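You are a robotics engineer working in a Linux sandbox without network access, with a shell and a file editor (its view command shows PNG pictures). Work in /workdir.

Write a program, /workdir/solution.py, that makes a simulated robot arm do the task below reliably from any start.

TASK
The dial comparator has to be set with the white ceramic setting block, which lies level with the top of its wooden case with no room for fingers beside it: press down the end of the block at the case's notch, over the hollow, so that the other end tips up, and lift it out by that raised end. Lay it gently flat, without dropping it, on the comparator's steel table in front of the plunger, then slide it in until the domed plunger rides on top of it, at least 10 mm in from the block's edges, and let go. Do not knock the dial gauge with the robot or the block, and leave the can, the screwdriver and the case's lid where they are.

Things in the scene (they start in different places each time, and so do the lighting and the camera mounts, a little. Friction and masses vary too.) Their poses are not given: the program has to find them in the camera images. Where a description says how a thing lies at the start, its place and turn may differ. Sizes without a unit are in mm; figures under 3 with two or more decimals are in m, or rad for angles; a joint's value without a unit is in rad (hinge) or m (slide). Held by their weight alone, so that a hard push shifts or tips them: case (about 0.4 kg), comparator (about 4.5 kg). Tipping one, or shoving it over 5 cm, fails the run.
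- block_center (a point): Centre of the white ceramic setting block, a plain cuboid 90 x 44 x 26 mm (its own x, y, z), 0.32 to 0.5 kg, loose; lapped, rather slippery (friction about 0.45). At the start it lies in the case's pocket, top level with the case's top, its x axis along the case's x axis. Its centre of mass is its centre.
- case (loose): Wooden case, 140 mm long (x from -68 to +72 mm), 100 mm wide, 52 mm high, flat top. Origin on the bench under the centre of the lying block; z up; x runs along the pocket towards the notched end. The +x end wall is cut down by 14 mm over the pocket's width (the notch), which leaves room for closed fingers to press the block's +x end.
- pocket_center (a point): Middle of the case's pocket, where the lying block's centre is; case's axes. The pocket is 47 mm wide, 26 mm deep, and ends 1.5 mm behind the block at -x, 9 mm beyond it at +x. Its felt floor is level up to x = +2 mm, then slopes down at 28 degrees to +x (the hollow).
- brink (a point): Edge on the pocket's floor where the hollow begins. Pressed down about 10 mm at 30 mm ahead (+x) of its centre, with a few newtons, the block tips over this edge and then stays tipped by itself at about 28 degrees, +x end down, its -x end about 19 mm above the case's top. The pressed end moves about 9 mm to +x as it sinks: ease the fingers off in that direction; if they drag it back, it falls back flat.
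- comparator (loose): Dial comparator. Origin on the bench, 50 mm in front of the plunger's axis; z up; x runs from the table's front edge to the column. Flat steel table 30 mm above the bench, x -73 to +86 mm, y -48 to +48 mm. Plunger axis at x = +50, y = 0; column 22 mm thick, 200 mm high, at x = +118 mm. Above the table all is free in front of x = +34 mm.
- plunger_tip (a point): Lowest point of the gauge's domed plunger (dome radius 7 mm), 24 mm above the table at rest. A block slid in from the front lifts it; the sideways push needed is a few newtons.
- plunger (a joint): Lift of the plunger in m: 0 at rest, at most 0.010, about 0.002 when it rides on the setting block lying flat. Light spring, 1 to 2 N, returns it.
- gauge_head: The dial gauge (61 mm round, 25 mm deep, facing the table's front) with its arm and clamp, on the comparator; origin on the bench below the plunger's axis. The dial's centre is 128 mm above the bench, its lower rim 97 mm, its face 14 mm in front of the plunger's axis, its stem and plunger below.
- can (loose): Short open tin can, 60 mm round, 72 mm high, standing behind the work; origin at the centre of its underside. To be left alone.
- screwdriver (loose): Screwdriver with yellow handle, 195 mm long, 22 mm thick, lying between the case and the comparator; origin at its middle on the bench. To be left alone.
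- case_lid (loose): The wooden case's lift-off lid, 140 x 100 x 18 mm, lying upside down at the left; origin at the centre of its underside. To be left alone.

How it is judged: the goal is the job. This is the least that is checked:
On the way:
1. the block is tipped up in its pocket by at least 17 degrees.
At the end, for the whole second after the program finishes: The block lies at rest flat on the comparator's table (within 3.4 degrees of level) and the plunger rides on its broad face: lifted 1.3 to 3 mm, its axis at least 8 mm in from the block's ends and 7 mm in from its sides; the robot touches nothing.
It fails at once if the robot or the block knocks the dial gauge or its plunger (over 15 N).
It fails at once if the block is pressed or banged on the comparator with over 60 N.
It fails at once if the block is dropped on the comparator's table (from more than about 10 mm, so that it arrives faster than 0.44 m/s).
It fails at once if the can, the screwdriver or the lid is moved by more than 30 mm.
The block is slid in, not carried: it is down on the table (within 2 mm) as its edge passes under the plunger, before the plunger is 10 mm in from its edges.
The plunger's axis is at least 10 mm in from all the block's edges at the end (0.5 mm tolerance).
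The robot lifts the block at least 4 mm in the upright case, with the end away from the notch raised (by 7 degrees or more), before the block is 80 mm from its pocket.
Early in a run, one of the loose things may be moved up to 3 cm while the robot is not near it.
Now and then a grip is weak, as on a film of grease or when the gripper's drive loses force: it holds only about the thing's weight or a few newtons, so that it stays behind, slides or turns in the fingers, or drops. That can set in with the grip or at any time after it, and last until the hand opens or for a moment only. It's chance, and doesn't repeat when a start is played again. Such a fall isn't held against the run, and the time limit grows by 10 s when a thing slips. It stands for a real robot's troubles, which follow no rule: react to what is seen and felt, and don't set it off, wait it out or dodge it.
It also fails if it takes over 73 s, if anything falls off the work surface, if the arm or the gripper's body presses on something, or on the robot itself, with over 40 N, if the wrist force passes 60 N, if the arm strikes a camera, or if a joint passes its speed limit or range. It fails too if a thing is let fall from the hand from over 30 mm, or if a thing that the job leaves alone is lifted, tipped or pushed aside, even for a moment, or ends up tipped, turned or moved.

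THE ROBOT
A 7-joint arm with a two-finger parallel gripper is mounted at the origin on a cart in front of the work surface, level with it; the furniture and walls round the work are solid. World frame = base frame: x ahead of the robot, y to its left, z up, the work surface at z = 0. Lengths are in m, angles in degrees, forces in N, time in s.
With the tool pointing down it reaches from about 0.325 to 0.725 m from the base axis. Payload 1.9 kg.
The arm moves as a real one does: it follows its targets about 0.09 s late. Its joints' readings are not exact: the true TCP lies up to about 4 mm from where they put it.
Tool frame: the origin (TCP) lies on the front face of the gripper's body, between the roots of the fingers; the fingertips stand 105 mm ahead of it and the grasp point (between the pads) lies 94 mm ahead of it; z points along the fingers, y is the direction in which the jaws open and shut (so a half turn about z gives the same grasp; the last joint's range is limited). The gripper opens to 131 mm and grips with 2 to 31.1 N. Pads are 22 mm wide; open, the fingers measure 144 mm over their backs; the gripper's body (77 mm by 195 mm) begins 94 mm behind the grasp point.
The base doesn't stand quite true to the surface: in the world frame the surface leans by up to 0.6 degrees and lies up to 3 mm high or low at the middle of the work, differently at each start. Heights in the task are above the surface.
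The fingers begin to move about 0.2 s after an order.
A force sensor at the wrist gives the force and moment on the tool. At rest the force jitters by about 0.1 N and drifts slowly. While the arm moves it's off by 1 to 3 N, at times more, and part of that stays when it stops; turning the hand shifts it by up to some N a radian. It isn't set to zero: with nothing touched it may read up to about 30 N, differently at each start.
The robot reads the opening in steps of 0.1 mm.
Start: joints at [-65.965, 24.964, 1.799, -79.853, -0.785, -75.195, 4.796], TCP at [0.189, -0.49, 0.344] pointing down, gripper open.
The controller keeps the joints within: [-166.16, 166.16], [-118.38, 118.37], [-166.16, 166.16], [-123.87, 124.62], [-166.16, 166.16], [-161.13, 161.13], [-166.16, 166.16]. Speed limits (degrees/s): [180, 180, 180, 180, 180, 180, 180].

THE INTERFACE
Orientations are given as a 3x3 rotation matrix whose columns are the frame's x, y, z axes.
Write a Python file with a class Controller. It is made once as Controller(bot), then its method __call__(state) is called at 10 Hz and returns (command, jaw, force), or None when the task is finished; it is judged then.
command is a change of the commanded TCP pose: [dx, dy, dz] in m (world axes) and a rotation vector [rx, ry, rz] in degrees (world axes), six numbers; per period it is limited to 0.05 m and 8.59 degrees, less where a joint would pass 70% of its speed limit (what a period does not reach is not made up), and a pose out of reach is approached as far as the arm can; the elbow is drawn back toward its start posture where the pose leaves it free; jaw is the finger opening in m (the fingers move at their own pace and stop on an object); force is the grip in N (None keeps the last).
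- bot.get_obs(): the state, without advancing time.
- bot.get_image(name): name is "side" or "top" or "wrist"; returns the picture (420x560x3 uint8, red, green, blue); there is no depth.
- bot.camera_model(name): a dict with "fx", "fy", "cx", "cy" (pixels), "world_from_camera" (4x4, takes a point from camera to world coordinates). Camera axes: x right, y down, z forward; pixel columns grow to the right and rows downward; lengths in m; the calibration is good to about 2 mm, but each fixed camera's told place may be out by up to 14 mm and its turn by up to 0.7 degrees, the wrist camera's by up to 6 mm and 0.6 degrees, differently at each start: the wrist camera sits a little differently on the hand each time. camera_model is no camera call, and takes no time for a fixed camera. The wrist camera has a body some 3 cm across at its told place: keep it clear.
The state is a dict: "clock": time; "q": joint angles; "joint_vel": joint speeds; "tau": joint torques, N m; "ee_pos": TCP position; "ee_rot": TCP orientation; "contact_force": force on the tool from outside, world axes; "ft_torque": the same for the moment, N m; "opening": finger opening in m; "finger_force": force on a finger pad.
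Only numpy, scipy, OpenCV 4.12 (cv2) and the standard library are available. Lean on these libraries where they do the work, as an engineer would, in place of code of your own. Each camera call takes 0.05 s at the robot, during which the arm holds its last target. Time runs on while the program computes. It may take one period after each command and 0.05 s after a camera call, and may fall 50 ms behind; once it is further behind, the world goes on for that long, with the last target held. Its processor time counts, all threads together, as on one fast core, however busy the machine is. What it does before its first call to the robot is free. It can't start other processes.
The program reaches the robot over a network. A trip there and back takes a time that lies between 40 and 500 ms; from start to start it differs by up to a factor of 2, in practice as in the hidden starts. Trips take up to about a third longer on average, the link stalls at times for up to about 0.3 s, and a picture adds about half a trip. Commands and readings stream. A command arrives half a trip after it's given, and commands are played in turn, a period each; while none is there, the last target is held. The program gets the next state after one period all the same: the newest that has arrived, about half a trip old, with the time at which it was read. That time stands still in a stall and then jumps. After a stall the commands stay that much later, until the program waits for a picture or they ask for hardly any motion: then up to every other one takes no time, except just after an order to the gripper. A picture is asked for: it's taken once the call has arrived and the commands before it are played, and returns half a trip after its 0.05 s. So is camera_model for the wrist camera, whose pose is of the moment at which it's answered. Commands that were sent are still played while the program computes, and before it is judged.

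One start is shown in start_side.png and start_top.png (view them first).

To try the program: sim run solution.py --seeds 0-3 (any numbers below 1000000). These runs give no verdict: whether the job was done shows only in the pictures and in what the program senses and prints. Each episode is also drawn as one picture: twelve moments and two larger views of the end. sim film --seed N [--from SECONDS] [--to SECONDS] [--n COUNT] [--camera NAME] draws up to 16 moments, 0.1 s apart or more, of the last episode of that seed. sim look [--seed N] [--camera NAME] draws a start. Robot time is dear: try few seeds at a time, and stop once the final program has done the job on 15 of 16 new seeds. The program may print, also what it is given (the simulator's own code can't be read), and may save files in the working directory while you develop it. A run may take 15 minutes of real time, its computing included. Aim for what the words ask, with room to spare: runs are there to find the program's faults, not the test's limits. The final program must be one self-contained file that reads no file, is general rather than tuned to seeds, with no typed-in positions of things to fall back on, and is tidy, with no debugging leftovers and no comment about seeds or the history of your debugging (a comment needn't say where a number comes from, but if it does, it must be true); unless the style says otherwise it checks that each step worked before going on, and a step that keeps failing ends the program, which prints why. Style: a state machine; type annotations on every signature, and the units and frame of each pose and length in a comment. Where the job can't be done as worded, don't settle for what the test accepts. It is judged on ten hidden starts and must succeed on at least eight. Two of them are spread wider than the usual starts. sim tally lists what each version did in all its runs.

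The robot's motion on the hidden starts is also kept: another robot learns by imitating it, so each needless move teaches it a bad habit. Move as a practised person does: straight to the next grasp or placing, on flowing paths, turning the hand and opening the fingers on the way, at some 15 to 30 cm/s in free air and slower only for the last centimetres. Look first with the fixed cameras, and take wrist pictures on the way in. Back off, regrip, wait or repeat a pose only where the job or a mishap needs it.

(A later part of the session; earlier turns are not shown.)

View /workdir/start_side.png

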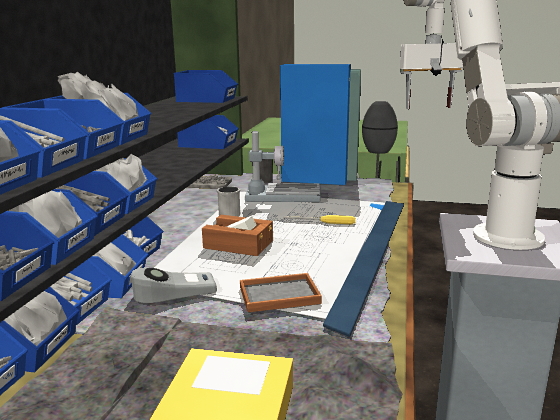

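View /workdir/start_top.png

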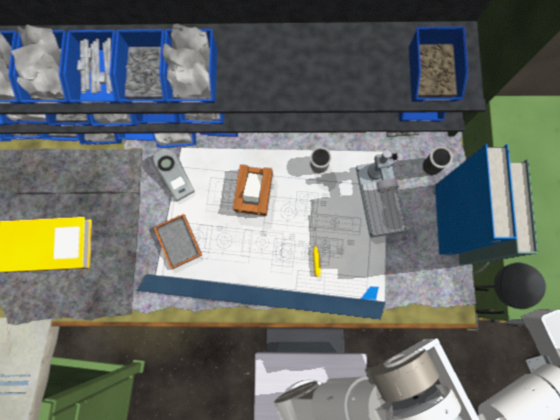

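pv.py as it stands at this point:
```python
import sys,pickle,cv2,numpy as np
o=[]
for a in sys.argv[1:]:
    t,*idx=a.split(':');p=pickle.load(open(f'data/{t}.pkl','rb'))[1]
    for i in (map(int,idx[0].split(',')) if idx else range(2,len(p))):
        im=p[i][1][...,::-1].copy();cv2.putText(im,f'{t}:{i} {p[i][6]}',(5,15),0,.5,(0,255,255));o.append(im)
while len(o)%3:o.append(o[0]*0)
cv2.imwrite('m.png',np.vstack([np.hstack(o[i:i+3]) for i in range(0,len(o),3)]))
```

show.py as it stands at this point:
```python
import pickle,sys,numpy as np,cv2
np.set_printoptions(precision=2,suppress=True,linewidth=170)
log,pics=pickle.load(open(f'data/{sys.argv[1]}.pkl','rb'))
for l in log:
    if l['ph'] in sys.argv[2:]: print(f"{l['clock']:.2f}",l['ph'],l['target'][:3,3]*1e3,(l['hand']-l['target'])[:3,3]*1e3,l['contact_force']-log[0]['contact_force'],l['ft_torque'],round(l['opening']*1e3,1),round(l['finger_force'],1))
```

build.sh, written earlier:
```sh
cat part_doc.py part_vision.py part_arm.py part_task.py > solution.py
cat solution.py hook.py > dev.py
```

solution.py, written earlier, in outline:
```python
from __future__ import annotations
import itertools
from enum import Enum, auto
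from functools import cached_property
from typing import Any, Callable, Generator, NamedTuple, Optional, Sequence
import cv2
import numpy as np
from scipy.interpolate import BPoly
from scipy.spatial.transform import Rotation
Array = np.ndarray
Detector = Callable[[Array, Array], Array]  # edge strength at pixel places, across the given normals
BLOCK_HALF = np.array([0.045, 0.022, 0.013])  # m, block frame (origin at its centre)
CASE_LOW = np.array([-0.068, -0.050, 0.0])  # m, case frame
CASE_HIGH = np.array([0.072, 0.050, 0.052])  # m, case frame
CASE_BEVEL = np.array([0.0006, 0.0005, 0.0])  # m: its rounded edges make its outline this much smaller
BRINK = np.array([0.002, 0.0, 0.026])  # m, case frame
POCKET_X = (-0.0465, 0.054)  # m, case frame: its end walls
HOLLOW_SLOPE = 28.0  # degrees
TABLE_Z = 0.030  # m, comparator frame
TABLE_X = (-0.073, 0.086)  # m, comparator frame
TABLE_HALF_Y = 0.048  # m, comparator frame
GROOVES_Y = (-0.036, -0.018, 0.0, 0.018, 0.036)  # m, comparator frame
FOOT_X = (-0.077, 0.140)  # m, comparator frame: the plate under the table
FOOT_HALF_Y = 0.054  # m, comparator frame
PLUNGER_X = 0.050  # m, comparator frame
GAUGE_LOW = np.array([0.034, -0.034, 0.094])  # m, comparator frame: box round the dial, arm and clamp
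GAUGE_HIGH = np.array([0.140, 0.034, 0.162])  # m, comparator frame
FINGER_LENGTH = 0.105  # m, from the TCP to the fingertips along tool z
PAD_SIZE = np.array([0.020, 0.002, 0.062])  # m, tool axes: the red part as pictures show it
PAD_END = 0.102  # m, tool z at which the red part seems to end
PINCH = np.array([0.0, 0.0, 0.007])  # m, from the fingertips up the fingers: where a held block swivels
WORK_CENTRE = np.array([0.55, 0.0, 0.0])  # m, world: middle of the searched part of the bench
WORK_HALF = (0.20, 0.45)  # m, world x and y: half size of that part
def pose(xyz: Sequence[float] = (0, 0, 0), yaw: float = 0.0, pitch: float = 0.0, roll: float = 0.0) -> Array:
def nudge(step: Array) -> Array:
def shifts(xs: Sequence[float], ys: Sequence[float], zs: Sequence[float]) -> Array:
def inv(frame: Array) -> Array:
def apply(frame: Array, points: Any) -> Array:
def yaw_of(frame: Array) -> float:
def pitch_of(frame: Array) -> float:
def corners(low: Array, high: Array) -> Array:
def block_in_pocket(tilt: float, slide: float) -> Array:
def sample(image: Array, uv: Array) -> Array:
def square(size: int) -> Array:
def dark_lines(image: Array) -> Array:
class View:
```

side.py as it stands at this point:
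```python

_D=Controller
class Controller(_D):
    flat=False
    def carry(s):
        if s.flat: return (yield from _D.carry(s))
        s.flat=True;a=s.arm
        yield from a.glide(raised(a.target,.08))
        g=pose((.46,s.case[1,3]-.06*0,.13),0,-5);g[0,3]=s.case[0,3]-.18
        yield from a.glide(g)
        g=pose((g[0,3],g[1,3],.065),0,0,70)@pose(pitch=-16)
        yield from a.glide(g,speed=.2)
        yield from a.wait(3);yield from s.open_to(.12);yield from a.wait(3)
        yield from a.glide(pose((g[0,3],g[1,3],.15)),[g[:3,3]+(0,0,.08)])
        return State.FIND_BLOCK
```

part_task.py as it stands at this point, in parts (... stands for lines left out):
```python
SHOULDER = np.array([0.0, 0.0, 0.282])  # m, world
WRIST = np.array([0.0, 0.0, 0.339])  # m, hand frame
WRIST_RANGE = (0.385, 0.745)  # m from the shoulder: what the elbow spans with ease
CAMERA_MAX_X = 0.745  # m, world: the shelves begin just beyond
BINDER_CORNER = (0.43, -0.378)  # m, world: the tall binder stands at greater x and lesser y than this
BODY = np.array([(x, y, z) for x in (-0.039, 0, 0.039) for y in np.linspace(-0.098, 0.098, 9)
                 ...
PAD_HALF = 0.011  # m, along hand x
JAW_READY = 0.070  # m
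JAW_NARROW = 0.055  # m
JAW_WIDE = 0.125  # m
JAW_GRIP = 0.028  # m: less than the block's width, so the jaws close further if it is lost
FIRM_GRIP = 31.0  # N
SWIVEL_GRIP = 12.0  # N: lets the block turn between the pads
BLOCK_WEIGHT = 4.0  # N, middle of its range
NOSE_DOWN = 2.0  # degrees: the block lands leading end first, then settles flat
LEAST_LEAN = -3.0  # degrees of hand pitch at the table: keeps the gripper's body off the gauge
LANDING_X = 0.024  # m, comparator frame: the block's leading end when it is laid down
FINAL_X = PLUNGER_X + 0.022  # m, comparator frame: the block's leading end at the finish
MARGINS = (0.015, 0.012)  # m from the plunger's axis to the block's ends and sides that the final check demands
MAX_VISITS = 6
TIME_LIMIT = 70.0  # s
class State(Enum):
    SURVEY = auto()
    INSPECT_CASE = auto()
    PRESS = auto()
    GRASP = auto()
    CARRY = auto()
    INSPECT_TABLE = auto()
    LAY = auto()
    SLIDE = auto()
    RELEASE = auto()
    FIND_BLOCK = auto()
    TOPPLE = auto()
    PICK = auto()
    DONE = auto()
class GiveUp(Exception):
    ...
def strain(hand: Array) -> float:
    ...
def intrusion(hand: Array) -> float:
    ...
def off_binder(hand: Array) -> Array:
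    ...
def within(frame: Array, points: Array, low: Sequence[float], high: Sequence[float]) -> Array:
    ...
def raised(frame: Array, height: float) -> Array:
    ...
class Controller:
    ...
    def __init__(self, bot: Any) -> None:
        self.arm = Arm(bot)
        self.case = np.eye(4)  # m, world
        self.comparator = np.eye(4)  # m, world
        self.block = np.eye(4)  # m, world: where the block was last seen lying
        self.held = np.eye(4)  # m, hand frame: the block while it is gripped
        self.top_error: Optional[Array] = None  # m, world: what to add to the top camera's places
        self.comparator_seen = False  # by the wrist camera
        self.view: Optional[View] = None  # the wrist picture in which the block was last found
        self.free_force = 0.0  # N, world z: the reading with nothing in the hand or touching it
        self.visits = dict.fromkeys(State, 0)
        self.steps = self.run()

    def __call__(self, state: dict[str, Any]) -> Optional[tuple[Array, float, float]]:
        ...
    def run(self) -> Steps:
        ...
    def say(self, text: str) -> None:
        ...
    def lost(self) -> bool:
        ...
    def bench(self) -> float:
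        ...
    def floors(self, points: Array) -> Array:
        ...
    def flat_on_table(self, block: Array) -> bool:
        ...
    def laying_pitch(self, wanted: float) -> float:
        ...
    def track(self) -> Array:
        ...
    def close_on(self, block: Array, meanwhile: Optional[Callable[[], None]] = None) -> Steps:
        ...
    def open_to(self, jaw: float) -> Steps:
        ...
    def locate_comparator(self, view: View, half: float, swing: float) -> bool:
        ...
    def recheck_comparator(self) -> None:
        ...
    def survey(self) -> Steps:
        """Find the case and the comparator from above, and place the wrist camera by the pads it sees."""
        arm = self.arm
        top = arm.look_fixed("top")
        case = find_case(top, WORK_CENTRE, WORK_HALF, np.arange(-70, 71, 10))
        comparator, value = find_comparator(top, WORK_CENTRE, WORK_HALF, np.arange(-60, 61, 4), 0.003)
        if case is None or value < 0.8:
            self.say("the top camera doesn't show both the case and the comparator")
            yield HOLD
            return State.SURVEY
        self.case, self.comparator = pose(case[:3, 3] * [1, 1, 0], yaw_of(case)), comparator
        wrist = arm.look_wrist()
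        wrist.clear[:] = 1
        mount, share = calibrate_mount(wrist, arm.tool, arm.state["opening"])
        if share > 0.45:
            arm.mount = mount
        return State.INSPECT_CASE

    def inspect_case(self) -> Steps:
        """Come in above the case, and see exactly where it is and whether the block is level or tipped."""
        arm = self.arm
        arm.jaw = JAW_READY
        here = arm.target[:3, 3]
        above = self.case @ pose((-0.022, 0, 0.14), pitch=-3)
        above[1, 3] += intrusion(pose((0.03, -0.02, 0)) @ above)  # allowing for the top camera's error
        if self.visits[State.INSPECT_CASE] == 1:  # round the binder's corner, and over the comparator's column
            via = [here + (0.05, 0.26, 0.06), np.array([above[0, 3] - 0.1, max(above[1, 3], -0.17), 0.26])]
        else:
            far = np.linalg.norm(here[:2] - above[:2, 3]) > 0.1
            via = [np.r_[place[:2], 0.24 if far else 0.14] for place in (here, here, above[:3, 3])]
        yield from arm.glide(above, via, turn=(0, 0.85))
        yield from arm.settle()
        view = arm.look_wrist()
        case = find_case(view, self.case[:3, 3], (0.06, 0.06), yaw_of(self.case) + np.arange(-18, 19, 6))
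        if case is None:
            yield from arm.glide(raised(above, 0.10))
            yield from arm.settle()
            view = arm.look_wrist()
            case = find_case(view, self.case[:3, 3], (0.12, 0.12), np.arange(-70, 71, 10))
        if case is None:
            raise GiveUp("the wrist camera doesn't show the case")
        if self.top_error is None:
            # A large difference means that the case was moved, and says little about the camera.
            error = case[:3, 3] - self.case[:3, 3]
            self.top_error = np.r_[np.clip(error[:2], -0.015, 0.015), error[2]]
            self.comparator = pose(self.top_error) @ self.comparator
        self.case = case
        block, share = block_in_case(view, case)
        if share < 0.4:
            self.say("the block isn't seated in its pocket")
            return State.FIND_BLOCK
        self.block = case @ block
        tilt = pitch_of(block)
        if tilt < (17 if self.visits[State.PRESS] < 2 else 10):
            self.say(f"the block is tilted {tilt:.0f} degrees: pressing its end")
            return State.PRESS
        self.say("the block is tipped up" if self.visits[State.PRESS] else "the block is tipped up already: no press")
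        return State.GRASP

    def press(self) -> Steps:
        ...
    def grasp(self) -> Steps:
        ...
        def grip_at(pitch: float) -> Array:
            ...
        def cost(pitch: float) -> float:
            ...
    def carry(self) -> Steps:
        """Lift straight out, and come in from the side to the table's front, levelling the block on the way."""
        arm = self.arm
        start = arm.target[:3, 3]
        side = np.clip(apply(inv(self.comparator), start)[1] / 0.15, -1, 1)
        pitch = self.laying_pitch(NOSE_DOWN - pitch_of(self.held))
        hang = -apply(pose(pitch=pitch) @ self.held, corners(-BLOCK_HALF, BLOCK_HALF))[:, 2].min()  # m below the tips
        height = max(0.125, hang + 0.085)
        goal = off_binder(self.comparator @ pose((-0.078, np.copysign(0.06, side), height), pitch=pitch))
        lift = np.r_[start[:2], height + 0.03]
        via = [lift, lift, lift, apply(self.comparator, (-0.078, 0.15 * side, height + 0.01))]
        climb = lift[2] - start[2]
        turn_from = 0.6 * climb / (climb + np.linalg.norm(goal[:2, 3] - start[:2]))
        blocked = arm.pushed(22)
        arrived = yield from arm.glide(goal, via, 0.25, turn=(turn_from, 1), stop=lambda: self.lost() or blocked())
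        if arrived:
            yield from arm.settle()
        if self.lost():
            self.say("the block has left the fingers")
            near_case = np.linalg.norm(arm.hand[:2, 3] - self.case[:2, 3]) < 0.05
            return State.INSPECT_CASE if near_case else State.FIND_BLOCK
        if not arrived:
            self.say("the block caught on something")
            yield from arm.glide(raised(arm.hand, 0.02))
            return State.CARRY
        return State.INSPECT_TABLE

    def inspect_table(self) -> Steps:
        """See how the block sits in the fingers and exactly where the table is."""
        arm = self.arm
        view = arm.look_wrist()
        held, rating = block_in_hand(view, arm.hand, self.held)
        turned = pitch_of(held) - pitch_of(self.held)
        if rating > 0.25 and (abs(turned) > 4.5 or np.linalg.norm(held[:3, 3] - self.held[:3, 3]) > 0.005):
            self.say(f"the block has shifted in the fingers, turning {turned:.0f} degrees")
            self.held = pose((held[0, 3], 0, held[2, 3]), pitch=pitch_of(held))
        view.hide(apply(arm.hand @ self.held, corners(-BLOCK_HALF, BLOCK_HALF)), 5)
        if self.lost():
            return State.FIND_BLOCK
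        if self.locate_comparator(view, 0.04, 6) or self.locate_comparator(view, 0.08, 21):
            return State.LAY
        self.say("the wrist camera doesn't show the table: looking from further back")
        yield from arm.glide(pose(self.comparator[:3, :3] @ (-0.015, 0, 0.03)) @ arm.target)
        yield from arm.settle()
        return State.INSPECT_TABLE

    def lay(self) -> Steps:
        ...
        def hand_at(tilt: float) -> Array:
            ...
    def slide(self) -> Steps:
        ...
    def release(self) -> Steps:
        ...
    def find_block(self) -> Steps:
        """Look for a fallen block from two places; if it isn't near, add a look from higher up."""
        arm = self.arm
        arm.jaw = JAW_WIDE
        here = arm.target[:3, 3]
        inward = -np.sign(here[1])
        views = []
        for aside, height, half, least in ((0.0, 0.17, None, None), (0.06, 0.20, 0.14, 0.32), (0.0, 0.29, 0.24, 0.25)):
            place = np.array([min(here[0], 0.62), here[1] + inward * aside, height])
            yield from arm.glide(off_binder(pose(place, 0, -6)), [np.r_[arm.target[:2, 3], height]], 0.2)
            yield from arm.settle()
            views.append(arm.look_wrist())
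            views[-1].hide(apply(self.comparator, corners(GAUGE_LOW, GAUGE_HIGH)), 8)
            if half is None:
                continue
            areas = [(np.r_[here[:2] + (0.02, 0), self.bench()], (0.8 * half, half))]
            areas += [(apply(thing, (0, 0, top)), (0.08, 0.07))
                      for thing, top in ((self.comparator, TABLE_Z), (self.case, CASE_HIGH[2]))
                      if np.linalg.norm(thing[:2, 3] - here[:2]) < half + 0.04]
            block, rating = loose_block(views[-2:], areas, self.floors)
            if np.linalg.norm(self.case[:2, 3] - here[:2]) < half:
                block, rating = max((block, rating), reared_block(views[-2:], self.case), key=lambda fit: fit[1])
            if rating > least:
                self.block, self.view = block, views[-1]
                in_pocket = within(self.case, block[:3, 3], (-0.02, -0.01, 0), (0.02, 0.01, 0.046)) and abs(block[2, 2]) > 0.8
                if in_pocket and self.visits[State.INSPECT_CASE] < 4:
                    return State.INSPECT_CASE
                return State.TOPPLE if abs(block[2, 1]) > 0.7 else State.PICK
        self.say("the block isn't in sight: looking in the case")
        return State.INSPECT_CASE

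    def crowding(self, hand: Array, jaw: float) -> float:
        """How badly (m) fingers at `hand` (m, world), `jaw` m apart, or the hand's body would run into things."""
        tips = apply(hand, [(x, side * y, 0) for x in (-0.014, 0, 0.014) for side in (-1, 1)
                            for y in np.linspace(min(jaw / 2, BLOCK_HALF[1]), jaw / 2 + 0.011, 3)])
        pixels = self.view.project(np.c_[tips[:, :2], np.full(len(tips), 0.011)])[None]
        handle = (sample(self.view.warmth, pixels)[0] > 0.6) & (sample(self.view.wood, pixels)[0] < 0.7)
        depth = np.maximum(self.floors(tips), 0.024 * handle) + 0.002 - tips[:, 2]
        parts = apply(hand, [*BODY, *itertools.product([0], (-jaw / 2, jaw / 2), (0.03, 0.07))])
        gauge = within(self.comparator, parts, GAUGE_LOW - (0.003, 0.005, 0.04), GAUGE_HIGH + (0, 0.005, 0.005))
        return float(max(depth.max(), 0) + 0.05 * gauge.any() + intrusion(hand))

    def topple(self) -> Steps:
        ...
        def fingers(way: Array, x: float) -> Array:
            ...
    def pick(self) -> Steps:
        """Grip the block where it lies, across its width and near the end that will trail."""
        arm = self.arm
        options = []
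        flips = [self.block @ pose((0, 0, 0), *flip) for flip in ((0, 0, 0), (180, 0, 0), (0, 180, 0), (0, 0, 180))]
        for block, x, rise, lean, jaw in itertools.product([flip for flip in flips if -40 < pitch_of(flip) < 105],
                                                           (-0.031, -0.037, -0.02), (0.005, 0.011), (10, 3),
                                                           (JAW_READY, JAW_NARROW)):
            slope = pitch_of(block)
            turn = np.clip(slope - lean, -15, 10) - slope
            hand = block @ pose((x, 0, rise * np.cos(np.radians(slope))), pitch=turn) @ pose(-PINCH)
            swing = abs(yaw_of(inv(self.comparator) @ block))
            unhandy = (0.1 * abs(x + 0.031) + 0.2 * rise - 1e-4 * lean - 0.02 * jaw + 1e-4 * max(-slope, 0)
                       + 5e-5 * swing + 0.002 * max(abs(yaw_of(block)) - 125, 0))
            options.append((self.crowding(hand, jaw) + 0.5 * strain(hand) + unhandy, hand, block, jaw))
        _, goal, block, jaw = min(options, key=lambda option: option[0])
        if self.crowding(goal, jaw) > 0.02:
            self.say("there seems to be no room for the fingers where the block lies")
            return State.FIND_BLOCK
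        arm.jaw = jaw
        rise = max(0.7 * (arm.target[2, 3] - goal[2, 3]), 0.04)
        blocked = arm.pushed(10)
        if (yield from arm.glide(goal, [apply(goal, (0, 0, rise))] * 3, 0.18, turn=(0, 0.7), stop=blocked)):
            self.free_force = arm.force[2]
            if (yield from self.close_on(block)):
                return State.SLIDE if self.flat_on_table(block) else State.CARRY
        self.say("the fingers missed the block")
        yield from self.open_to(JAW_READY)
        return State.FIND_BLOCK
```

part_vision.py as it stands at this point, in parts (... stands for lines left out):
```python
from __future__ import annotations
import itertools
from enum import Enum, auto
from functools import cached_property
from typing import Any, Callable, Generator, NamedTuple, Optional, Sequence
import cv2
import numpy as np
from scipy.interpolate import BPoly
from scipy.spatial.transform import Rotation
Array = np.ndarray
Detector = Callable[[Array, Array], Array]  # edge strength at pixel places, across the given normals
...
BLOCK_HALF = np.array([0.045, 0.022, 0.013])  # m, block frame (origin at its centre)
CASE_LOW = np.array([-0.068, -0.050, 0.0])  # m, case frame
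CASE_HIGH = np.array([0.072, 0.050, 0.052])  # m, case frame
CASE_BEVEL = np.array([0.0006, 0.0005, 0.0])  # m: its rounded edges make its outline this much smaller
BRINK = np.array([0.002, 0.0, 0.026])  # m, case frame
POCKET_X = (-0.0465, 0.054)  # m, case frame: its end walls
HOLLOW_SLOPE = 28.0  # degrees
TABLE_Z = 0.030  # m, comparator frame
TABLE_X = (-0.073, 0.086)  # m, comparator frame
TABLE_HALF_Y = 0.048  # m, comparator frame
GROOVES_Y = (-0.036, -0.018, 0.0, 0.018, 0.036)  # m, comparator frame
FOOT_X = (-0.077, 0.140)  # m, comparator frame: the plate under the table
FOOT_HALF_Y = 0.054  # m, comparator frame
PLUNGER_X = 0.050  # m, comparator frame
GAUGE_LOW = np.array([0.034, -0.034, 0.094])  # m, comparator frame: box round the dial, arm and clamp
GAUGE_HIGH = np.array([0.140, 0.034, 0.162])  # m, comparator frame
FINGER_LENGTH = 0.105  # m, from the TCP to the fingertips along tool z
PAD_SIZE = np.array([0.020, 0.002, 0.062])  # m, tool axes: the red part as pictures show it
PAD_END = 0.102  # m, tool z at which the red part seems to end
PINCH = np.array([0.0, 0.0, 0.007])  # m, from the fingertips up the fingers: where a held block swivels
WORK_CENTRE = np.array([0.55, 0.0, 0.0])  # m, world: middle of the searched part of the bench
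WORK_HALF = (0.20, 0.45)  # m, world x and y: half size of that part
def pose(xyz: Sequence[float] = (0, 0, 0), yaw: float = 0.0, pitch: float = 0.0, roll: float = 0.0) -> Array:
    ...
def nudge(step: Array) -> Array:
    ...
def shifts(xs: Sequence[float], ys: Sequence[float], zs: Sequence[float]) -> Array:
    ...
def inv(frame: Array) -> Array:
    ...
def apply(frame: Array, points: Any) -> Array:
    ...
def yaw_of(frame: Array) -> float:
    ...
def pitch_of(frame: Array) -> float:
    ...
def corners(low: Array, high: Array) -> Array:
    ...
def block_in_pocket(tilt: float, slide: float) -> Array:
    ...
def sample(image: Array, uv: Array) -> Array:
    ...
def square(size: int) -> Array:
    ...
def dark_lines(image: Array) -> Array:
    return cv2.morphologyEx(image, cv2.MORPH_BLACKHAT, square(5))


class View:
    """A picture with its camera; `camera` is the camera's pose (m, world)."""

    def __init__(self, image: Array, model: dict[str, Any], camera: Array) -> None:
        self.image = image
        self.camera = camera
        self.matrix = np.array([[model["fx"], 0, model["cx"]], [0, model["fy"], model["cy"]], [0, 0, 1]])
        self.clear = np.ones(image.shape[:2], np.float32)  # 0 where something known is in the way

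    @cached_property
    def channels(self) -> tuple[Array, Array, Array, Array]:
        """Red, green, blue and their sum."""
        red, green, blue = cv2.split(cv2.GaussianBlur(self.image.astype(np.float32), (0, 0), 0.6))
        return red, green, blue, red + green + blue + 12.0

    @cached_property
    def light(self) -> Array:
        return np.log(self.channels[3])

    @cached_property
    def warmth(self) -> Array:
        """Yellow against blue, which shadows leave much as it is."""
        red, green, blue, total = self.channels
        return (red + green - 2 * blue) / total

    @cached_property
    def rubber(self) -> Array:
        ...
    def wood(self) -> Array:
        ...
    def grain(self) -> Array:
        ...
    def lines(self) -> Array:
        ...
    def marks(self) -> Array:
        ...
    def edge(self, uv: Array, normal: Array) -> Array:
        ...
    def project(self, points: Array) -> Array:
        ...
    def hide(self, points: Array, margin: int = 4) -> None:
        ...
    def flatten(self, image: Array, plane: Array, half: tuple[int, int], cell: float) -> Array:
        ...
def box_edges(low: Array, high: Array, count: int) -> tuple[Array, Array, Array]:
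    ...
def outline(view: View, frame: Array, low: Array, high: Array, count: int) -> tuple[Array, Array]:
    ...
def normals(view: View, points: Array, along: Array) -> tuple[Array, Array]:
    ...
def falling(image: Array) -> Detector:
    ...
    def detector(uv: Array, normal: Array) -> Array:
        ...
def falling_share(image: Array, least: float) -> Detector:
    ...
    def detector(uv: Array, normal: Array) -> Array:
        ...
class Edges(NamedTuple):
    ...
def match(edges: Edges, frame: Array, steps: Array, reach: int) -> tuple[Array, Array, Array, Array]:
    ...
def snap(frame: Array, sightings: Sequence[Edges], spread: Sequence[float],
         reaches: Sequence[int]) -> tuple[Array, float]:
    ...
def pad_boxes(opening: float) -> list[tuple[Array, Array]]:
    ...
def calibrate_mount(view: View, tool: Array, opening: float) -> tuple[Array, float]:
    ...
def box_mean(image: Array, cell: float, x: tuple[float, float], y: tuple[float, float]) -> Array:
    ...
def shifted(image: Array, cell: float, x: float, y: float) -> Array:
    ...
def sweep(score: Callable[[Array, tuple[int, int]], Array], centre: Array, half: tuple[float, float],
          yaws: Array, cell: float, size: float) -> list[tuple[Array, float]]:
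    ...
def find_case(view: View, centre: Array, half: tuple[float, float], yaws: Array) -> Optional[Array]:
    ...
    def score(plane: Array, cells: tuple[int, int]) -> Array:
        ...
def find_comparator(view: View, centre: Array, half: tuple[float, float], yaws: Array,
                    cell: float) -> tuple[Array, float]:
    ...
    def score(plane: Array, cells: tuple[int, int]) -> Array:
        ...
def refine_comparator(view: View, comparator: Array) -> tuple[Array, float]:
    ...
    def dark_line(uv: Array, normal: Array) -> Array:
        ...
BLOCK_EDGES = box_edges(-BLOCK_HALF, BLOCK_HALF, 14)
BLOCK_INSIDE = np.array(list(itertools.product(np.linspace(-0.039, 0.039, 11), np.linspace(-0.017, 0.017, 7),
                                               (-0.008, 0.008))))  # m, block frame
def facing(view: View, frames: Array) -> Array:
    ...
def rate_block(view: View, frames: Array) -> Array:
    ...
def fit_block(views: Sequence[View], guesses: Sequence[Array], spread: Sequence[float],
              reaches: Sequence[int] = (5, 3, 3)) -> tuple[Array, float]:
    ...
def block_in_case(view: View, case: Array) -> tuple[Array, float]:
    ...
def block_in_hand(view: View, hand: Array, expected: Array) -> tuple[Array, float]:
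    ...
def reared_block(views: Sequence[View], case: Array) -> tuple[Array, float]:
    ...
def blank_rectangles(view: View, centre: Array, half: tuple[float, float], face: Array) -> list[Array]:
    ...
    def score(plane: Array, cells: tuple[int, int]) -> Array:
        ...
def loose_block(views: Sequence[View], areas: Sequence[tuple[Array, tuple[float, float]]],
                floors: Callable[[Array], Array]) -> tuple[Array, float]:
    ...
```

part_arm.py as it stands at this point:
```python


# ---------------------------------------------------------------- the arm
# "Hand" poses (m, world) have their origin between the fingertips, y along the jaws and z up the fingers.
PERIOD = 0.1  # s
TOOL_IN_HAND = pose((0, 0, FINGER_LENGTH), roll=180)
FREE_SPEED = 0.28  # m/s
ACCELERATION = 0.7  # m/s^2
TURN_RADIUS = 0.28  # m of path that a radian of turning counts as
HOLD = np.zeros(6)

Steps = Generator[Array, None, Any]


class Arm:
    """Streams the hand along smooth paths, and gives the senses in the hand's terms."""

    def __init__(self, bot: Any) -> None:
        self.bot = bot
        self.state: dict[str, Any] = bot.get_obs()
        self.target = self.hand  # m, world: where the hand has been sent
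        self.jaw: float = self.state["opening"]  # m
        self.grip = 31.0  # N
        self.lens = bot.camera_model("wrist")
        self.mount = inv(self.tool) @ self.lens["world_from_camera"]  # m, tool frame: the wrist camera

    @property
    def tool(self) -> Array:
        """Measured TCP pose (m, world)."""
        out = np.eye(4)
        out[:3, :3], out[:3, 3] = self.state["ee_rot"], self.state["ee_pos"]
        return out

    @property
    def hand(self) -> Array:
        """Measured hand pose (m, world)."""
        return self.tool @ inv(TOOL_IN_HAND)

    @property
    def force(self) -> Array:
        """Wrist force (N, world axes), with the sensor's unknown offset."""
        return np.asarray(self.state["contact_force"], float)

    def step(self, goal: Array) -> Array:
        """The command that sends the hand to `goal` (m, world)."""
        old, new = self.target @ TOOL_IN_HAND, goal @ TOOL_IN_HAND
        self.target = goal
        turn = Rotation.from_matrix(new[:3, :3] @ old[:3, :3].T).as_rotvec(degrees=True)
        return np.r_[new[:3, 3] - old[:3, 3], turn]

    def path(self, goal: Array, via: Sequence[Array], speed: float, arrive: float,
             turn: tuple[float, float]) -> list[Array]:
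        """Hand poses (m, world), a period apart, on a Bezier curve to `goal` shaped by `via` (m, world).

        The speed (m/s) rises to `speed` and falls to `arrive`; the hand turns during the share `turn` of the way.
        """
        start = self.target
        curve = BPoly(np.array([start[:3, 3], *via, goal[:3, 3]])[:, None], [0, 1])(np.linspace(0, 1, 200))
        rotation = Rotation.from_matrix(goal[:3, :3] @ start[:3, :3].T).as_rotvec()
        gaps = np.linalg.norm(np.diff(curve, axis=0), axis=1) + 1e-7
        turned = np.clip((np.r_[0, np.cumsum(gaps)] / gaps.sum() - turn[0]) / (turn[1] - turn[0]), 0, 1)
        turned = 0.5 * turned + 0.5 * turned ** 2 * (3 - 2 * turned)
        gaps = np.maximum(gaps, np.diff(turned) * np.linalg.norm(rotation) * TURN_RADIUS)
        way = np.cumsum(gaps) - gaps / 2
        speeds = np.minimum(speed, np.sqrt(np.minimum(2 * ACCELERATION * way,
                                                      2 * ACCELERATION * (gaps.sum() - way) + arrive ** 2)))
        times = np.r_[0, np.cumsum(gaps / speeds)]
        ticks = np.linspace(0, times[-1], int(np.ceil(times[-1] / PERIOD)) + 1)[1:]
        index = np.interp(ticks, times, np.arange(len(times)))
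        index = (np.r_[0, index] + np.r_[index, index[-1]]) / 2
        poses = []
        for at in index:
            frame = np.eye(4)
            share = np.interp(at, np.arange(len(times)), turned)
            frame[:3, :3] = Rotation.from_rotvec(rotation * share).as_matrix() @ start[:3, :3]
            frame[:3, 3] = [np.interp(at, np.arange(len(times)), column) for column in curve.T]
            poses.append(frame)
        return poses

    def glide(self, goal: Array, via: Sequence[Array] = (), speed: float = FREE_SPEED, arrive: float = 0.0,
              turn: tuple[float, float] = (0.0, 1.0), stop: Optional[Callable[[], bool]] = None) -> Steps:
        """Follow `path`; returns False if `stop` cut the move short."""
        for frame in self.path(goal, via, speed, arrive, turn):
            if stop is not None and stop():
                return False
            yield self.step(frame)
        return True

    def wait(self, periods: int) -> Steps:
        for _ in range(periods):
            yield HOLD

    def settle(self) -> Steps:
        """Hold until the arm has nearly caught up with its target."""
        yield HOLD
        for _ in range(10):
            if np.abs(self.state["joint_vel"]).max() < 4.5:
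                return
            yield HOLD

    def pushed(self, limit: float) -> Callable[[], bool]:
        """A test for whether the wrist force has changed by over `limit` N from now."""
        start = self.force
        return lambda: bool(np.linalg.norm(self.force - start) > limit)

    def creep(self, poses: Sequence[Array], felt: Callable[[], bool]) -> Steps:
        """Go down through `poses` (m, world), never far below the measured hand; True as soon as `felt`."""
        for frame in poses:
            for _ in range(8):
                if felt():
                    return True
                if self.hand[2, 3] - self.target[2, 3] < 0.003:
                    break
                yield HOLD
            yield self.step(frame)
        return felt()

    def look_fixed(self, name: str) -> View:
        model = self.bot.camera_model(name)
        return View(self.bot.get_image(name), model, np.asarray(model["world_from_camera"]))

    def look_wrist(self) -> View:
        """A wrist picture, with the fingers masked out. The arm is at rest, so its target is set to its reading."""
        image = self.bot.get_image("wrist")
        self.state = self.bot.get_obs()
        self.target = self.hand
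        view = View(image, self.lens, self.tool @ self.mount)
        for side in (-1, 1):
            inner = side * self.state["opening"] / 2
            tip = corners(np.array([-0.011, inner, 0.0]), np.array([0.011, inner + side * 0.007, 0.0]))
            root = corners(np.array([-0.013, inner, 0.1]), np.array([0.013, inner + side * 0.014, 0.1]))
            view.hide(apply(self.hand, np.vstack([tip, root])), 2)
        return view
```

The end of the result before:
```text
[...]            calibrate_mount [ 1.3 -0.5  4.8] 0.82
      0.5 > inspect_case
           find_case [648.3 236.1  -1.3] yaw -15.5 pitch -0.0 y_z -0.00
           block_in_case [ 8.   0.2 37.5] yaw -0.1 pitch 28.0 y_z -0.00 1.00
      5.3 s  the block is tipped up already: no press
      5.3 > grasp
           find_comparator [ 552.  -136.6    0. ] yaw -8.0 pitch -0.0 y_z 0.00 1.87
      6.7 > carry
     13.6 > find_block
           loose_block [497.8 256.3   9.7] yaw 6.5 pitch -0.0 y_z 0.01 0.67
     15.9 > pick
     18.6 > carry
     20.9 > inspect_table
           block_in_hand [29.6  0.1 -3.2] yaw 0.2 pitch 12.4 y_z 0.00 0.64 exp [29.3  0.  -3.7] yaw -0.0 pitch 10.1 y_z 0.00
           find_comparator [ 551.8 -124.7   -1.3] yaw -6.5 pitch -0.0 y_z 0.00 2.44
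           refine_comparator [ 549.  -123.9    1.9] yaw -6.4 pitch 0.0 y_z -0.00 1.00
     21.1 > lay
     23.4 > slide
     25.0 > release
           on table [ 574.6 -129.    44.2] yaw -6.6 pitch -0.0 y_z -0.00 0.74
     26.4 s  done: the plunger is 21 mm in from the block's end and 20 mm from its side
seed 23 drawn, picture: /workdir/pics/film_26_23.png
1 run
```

```bash
cd /workdir; sed -i 's/.065),0,0,70)/.092),0,0,86)/' side.py; cat dev.py side.py > devflat.py; sim run devflat.py --seeds 23 | tail -28
```

```text
      0.0 > survey
           find_case [659.7 225.9 -12.3] yaw -15.2 pitch -0.0 y_z 0.00
           find_comparator [ 540.1 -113.7    0. ] yaw -8.0 pitch -0.0 y_z 0.00 1.87
           calibrate_mount [ 1.3 -0.5  4.8] 0.80
      0.5 > inspect_case
           find_case [648.3 236.1  -1.3] yaw -15.5 pitch -0.0 y_z -0.00
           block_in_case [ 8.   0.2 37.5] yaw -0.1 pitch 28.0 y_z -0.00 1.00
      5.3 s  the block is tipped up already: no press
      5.3 > grasp
           find_comparator [ 552.  -136.6    0. ] yaw -8.0 pitch -0.0 y_z 0.00 1.87
      6.7 > carry
     14.2 > find_block
           loose_block [499.9 284.7   8.7] yaw -30.5 pitch 0.2 y_z 0.00 0.60
     16.5 > pick
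     19.7 > carry
     20.0 s  the block caught on something
     20.4 > carry
     22.9 > inspect_table
           block_in_hand [ 29.1  -2.  -12.6] yaw 0.1 pitch 9.5 y_z 0.00 0.25 exp [ 30.2   0.  -12.8] yaw -0.0 pitch 10.3 y_z 0.00
           find_comparator [ 551.7 -125.7   -1.3] yaw -6.5 pitch -0.0 y_z 0.00 2.44
           refine_comparator [ 548.6 -124.8    1.7] yaw -6.5 pitch 0.0 y_z -0.00 1.00
     23.1 > lay
     25.3 > slide
     26.9 > release
           on table [ 578.8 -129.3   44.1] yaw -8.0 pitch 0.0 y_z -0.00 0.72
     28.3 s  done: the plunger is 26 mm in from the block's end and 20 mm from its side
seed 23 drawn, picture: /workdir/pics/film_27_23.png
1 run
```

```bash
cd /workdir; python3 pv.py 6239:4,5,6; python3 show.py 6239 pick carry | grep -E '^(18\.[6-9]|19|20\.[0-7])'; sim tally | tail -30
```

View /workdir/m.png

```text
18.62 pick [465.5  304.84  65.64] [-6.96  4.85 40.52] [ 0.52 -0.66 -0.05] [-0.11 -0.01  1.02] 70.0 0.0
18.72 pick [468.05 303.41  48.58] [-7.41  5.53 41.53] [-0.92  1.08  1.68] [-0.11 -0.01  1.03] 70.0 0.0
18.82 pick [470.55 301.98  31.8 ] [-7.33  5.85 39.72] [-0.6  -0.96  1.2 ] [-0.1  -0.    1.03] 70.0 0.0
18.93 pick [472.64 300.78  17.8 ] [-6.38  4.92 36.85] [0.2  0.19 0.52] [-0.12 -0.02  1.02] 70.0 0.0
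19.02 pick [473.88 300.07   9.51] [-5.26  4.39 28.1 ] [-0.5   0.31  0.11] [-0.1  -0.01  1.03] 70.0 0.0
19.12 pick [474.27 299.85   6.92] [-3.68  2.96 15.09] [ 1.2 -1.3 -0.3] [-0.1  -0.01  1.03] 70.0 0.0
19.23 pick [474.27 299.85   6.92] [-1.78  2.57 10.38] [-14.19  -3.07  32.01] [-0.17  1.7   1.14] 70.0 16.0
19.32 pick [474.27 299.85   6.92] [-1.4   2.48  9.98] [-21.57  -4.52  45.74] [-0.37  2.61  1.17] 69.9 23.1
19.43 pick [474.27 299.85   6.92] [-1.3   2.42  9.89] [-22.57  -4.85  47.43] [-0.47  2.75  1.15] 69.9 23.9
19.52 pick [474.27 299.85   6.92] [-0.72  3.44  9.78] [-20.29  -3.07  44.68] [-0.14  2.46  1.19] 67.4 22.6
19.62 pick [474.27 299.85   6.92] [ 3.82 11.32  9.47] [-9.74  4.72 32.39] [1.09 0.71 1.24] 48.4 16.5
19.72 carry [474.27 299.85   9.81] [ 4.68 12.71  6.6 ] [-9.92  4.16 31.42] [1.11 0.73 1.32] 45.0 47.0
19.82 carry [474.27 299.85  18.61] [ 4.71 12.71 -2.19] [-10.11   3.85  32.  ] [1.05 0.75 1.31] 45.0 47.1
19.93 carry [474.27 299.85  33.77] [  4.58  12.79 -17.27] [-6.81  5.09 24.65] [1.25 0.35 1.35] 45.1 43.1
20.02 carry [474.66 301.19  34.16] [  3.06  10.38 -16.92] [2.95 6.4  0.86] [ 1.11 -0.69  1.3 ] 45.1 30.9
20.12 carry [475.99 305.71  35.5 ] [ -6.3   -6.75 -12.67] [-2.59 -0.06 -4.16] [-0.3   0.42  0.93] 45.0 30.2
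20.23 carry [477.32 310.22  36.84] [-2.03 -8.29 -3.34] [ 0.79  0.77 -0.41] [ 0.14 -0.02  1.1 ] 44.5 30.3
20.32 carry [477.72 311.56  37.24] [-2.96 -8.22 -3.67] [-0.02 -0.48 -2.68] [-0.12  0.08  1.  ] 44.5 30.4
20.43 carry [477.72 311.56  40.03] [-1.96 -5.08 -5.48] [ 0.12 -0.17 -2.25] [-0.07  0.19  1.  ] 44.5 30.4
20.52 carry [477.72 311.56  48.87] [ -0.87  -0.25 -12.7 ] [-0.26  0.7  -2.04] [0.04 0.17 1.04] 44.4 30.4
20.62 carry [477.72 311.56  64.41] [ -0.69  -0.32 -26.57] [-0.05  0.41 -3.29] [-0.04  0.18  1.01] 44.3 30.4
20.73 carry [477.72 311.42  86.19] [ -1.4   -0.15 -42.19] [-0.84  1.09 -3.91] [-0.01  0.24  1.03] 44.1 30.5
versions 1-8: 14 runs
version 9, w_12.py: 1 runs, on seeds 12; peak wrist force 16 N, highest fall 22 mm, largest shift of a thing to be left alone 0 mm
version 10, w_13.py: 1 runs, on seeds 13; peak wrist force 14 N, highest fall 32 mm, largest shift of a thing to be left alone 0 mm
version 11, w_14.py: 1 runs, on seeds 14; peak wrist force 12 N, highest fall 0 mm, largest shift of a thing to be left alone 0 mm
version 12, w_15.py: 1 runs, on seeds 15; peak wrist force 12 N, highest fall 44 mm, largest shift of a thing to be left alone 0 mm
version 13, w_16.py: 1 runs, on seeds 16; peak wrist force 26 N, highest fall 3 mm, largest shift of a thing to be left alone 0 mm
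version 14, w_17.py: 1 runs, on seeds 17; peak wrist force 8 N, highest fall 0 mm, largest shift of a thing to be left alone 0 mm
version 15, w_18.py: 1 runs, on seeds 18; peak wrist force 4 N, highest fall 0 mm, largest shift of a thing to be left alone 0 mm
version 16, w_18.py: 1 runs, on seeds 18; peak wrist force 16 N, highest fall 0 mm, largest shift of a thing to be left alone 0 mm
version 17, w_12.py: 2 runs, on seeds 12,17; peak wrist force 13 N, highest fall 0 mm, largest shift of a thing to be left alone 0 mm
version 18, devflat.py: 1 runs, on seeds 19; peak wrist force 12 N, highest fall 0 mm, largest shift of a thing to be left alone 0 mm
version 19, devflat.py: 1 runs, on seeds 23; peak wrist force 19 N, highest fall 13 mm, largest shift of a thing to be left alone 0 mm
version 20, devflat.py: 1 runs, on seeds 23; peak wrist force 53 N, highest fall 22 mm, largest shift of a thing to be left alone 48 mm
The program as it stands hasn't run.
```

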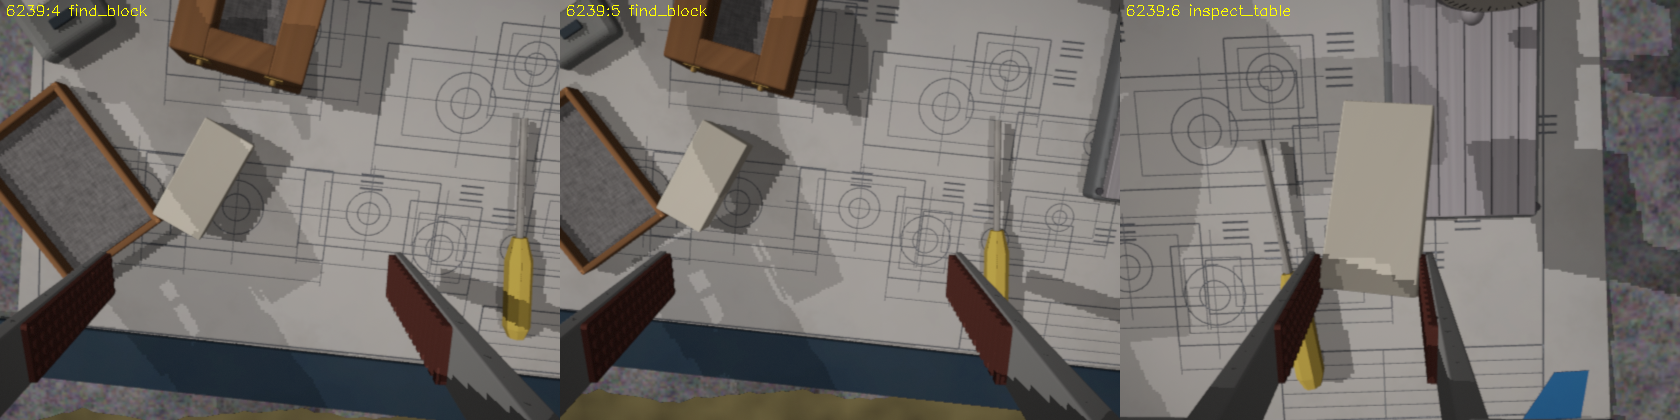

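```bash
cd /workdir; python3 - <<'E'
s=open('part_task.py').read()
a=s.index("        pixels = self.view.project(np.c_");b=s.index("        parts = apply(hand")
s=s[:a]+'''        pixels = self.view.project(np.c_[tips[:, :2], np.full(len(tips), self.bench() + 0.015)])
        coloured = sample(self.view.coloured, pixels[None])[0] > 0.5  # the lid's rim or the screwdriver's handle
        depth = np.maximum(self.floors(tips), self.bench() + 0.026 * coloured) + 0.002 - tips[:, 2]
'''+s[b:]
s=s.replace("(-0.031, -0.037, -0.02), (0.005","(-0.031, -0.037, -0.02, -0.005), (0.005")
s=s.replace('''            options.append((self.crowding''','''            unhandy += 0.01 * sum(np.linalg.norm(hand[:3, 3] - place) < 0.008 for place in self.missed)
            options.append((self.crowding''')
s=s.replace("        self.free_force = 0.0","        self.missed: list[Array] = []  # m, world: fingertip places at which a pick failed\n        self.free_force = 0.0")
a=s.index("        rise = max(0.7")
s=s[:a]+'''        rise = max(0.7 * (arm.target[2, 3] - goal[2, 3]), 0.04)
        last = [goal @ pose((0, 0, above)) for above in np.linspace(0.016, 0, 9)]
        self.free_force = arm.force[2]
        blocked = arm.pushed(7)
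        if ((yield from arm.glide(last[0], [apply(goal, (0, 0, rise))] * 3, 0.18, turn=(0, 0.7), stop=blocked))
                and not (yield from arm.creep(last, blocked)) and (yield from self.close_on(block))):
            return State.SLIDE if self.flat_on_table(block) else State.CARRY
        self.say("the fingers met something, or missed the block")
        self.missed.append(goal[:3, 3])
        yield from self.open_to(jaw)
        return State.FIND_BLOCK
'''
s=s.replace("""        arm.jaw = JAW_WIDE
        here = arm.target[:3, 3]
""","""        here = arm.target[:3, 3]
        if here[2] < 0.06:  # clear of low things before the jaws open wide
            yield from arm.glide(raised(arm.target, 0.04), arrive=0.2)
        arm.jaw = JAW_WIDE
""")
open('part_task.py','w').write(s)
s=open('part_vision.py').read()
s=s.replace('''    @cached_property
    def grain(''','''    @cached_property
    def coloured(self) -> Array:
        """1 on and just beside wood and yellow things."""
        return cv2.dilate(((self.warmth > 0.25) & (self.rubber < 0.5)).astype(np.float32), square(7))

    @cached_property
    def grain(''')
open('part_vision.py','w').write(s)
E
sh build.sh; cat dev.py side.py > devflat.py; sim run devflat.py --seeds 23 | tail -18; cat > side2.py <<'E'

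_D=Controller
class Controller(_D):
    flat=False
    def carry(s):
        if s.flat: return (yield from _D.carry(s))
        s.flat=True;a=s.arm;z=s.case[2,3]
        yield from a.glide(raised(a.target,.08))
        B=pose((.47,.2,z+.014));g=B@inv(s.held)
        yield from a.glide(g,[g[:3,3]+(0,0,.12)]*2,speed=.2)
        yield from a.wait(2);yield from s.open_to(.07)
        yield from a.glide(raised(a.target,.06));a.jaw=.115
        g=B@pose((0,0,0),90,45)@pose((0,0,-.003))
        yield from a.glide(g,[g[:3,3]+(0,0,.07)]*2,speed=.2,turn=(0,.6));yield from a.wait(2)
        a.jaw=.05;yield from a.wait(8)
        yield from a.glide(raised(a.target,.03))
        g=pose((.47,.2,z+.024),90,-45)@pose((0,0,-.003))
        yield from a.glide(raised(g,.02));yield from a.glide(g,speed=.05);yield from a.wait(2)
        a.jaw=.125;yield from a.wait(6)
        yield from a.glide(pose((.45,.2,.15)),[g[:3,3]+(0,0,.12)]*2,turn=(.4,1))
        return State.FIND_BLOCK
E
cat dev.py side2.py > devflat.py; sim run devflat.py --seeds 23 | tail -24; sim tally | tail -3
```

```text
     16.3 > pick
     21.3 > carry
     23.8 > inspect_table
           block_in_hand [3.9 0.1 1.7] yaw -0.3 pitch 10.7 y_z -0.00 0.58 exp [4.4 0.  1.6] yaw -0.0 pitch 10.0 y_z 0.00
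           find_comparator [ 551.8 -125.7   -1.3] yaw -6.5 pitch -0.0 y_z 0.00 2.65
           refine_comparator [ 548.5 -124.7    1.7] yaw -6.5 pitch 0.0 y_z -0.00 1.00
     24.0 > lay
     26.3 > slide
     27.4 > release
           on table [ 552.3 -126.1   43.8] yaw -6.7 pitch 0.0 y_z -0.00 0.76
     28.8 s  the block is short of its place: gripping it afresh
     28.8 > pick
     31.3 > slide
     32.1 > release
           on table [ 575.4 -127.9   44.1] yaw -6.3 pitch 0.0 y_z -0.00 0.74
     33.5 s  done: the plunger is 22 mm in from the block's end and 22 mm from its side
seed 23 drawn, picture: /workdir/pics/film_28_23.png
1 run
           find_case [648.3 236.1  -1.3] yaw -15.5 pitch -0.0 y_z -0.00
           block_in_case [ 8.   0.2 37.5] yaw -0.1 pitch 28.0 y_z -0.00 1.00
      5.4 s  the block is tipped up already: no press
      5.4 > grasp
           find_comparator [ 552.  -136.6    0. ] yaw -8.0 pitch -0.0 y_z 0.00 1.86
      6.7 > carry
     21.3 > find_block
           loose_block [468.9 199.6  20. ] yaw 139.3 pitch -139.6 y_z 1.00 0.68
     23.6 > topple
     27.9 > find_block
           loose_block [467.8 163.2  10.4] yaw -0.5 pitch 0.3 y_z 0.00 0.57
     32.4 > pick
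     36.1 > carry
     38.1 > inspect_table
           block_in_hand [30.9  0.3 -3.1] yaw 0.5 pitch 11.3 y_z 0.00 0.68 exp [29.6  0.  -3.3] yaw -0.0 pitch 10.0 y_z 0.00
           find_comparator [ 551.8 -125.7   -1.3] yaw -6.5 pitch -0.0 y_z 0.00 2.44
           refine_comparator [ 549.1 -124.8    2.2] yaw -6.5 pitch 0.0 y_z -0.00 1.00
     38.3 > lay
     41.3 > slide
     42.9 > release
           on table [ 575.8 -130.4   44.5] yaw -6.7 pitch -0.0 y_z -0.00 0.71
     44.9 s  done: the plunger is 22 mm in from the block's end and 19 mm from its side
seed 23 drawn, picture: /workdir/pics/film_29_23.png
1 run
version 21, devflat.py: 1 runs, on seeds 23; peak wrist force 35 N, highest fall 22 mm, largest shift of a thing to be left alone 48 mm
version 22, devflat.py: 1 runs, on seeds 23; peak wrist force 23 N, highest fall 2 mm, largest shift of a thing to be left alone 0 mm
The program as it stands hasn't run.
```

```bash
cd /workdir; python3 - <<'E'
s=open('part_task.py').read()
a=s.index("    def carry(");b=s.index("        if arrived:\n            yield from arm.settle()")
s=s[:a]+'''    def plan_carry(self) -> list[Array]:
        """Hand poses (m, world) up, across and in from the side, bowed towards the robot if the gauge is in the way."""
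        start = self.arm.target[:3, 3]
        side = np.clip(apply(inv(self.comparator), start)[1] / 0.08, -1, 1)
        pitch = self.laying_pitch(NOSE_DOWN - pitch_of(self.held))
        load = apply(self.held, BLOCK_EDGES[0])  # m, hand frame
        height = max(0.125, 0.085 - apply(pose(pitch=pitch), load)[:, 2].min())
        goal = off_binder(self.comparator @ pose((-0.078, np.copysign(0.06, side), height), pitch=pitch))
        lift = np.r_[start[:2], height + 0.03]
        entry = apply(self.comparator, (-0.078, 0.15 * side, height + 0.01))
        climb = lift[2] - start[2]
        turn_from = 0.6 * climb / (climb + np.linalg.norm(goal[:2, 3] - start[:2]))
        for bow in (0.0, 0.1, 0.2, 0.3):
            back = [np.r_[max(start[0] - bow, 0.33), lift[1:]]] * 2 if bow else []
            path = self.arm.path(goal, [lift, lift, lift, *back, entry], 0.25, 0.0, (turn_from, 1))
            passing = np.array([apply(inv(self.comparator) @ hand, load) for hand in path if hand[2, 3] > 0.1])
            gaps = np.maximum(GAUGE_LOW - passing, passing - GAUGE_HIGH)[..., :2].clip(0)
            if np.linalg.norm(gaps, axis=-1).min() > 0.027:
                break
        return path

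    def carry(self) -> Steps:
        """Lift the block straight out and bring it to the table's front, levelling it on the way."""
        arm = self.arm
        blocked = arm.pushed(22)
        arrived = yield from arm.follow(self.plan_carry(), lambda: self.lost() or blocked())
'''+s[b:]
s=s.replace("self.locate_comparator(view, 0.04, 6) or self.locate_comparator(view, 0.08, 21)","self.locate_comparator(view, 0.055, 6) or self.locate_comparator(view, 0.09, 21)").replace("np.arange(-60, 61, 4)","np.arange(-68, 69, 4)")
open('part_task.py','w').write(s)
s=open('part_arm.py').read()
a=s.index("    def glide(");b=s.index("    def settle(")
s=s[:a]+'''    def follow(self, poses: Sequence[Array], stop: Optional[Callable[[], bool]] = None) -> Steps:
        """Go through hand poses (m, world), one a period; returns False if `stop` cut the move short."""
        for frame in poses:
            if stop is not None and stop():
                return False
            yield self.step(frame)
        return True

    def glide(self, goal: Array, via: Sequence[Array] = (), speed: float = FREE_SPEED, arrive: float = 0.0,
              turn: tuple[float, float] = (0.0, 1.0), stop: Optional[Callable[[], bool]] = None) -> Steps:
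        """Follow the `path` to `goal` (m, world)."""
        return self.follow(self.path(goal, via, speed, arrive, turn), stop)

'''+s[b:]
open('part_arm.py','w').write(s)
E
sh build.sh; cat > t11.py <<'E'
from solution import *
import time
rng=np.random.default_rng(0);c=Controller.__new__(Controller);c.arm=Arm.__new__(Arm);c.held=pose((.032,0,-.012),pitch=16)
load=apply(c.held,BLOCK_EDGES[0]);res=[];t=time.time()
for n in range(500):
    l=(rng.uniform(.42,.68),rng.uniform(.06,.28));r=(rng.uniform(.42,.66),rng.uniform(-.28,-.04))
    if l[1]-r[1]<.2: continue
    if n%2: c.case,c.comparator=pose((*l,0),rng.uniform(-35,35)),pose((*r,0),rng.uniform(-35,35))
    else: c.case,c.comparator=pose((*r,0),rng.uniform(-35,35)),pose((max(l[0],.47),l[1],0),rng.uniform(-55,40))
    c.arm.target=c.case@pose((-.021,0,.055),pitch=12);p=c.plan_carry()
    P=np.array([apply(inv(c.comparator)@h,load) for h in p if h[2,3]>.1]);g=np.linalg.norm(np.maximum(GAUGE_LOW-P,P-GAUGE_HIGH)[...,:2].clip(0),axis=-1).min()
    Q=np.array([apply(inv(c.case)@h,load) for h in p]);low=Q[Q[...,2]<.051]
    res.append((g,len(p),np.abs(low[:,1]).max()-.022,max(strain(h) for h in p),max(intrusion(h) for h in p[3:])-intrusion(p[0])))
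res=np.array(res);np.set_printoptions(precision=3,suppress=True);print(np.percentile(res,[0,1,5,50,90,99,100],axis=0),(time.time()-t)/len(res))
E
python3 t11.py
```

```text
[[ 0.03  14.     0.     0.    -0.001]
 [ 0.033 15.     0.     0.    -0.   ]
 [ 0.033 16.     0.     0.     0.   ]
 [ 0.033 21.     0.     0.     0.   ]
 [ 0.033 25.6    0.     0.009  0.   ]
 [ 0.034 29.     0.     0.03   0.   ]
 [ 0.034 31.     0.     0.036  0.   ]] 0.0018880943675617596
```

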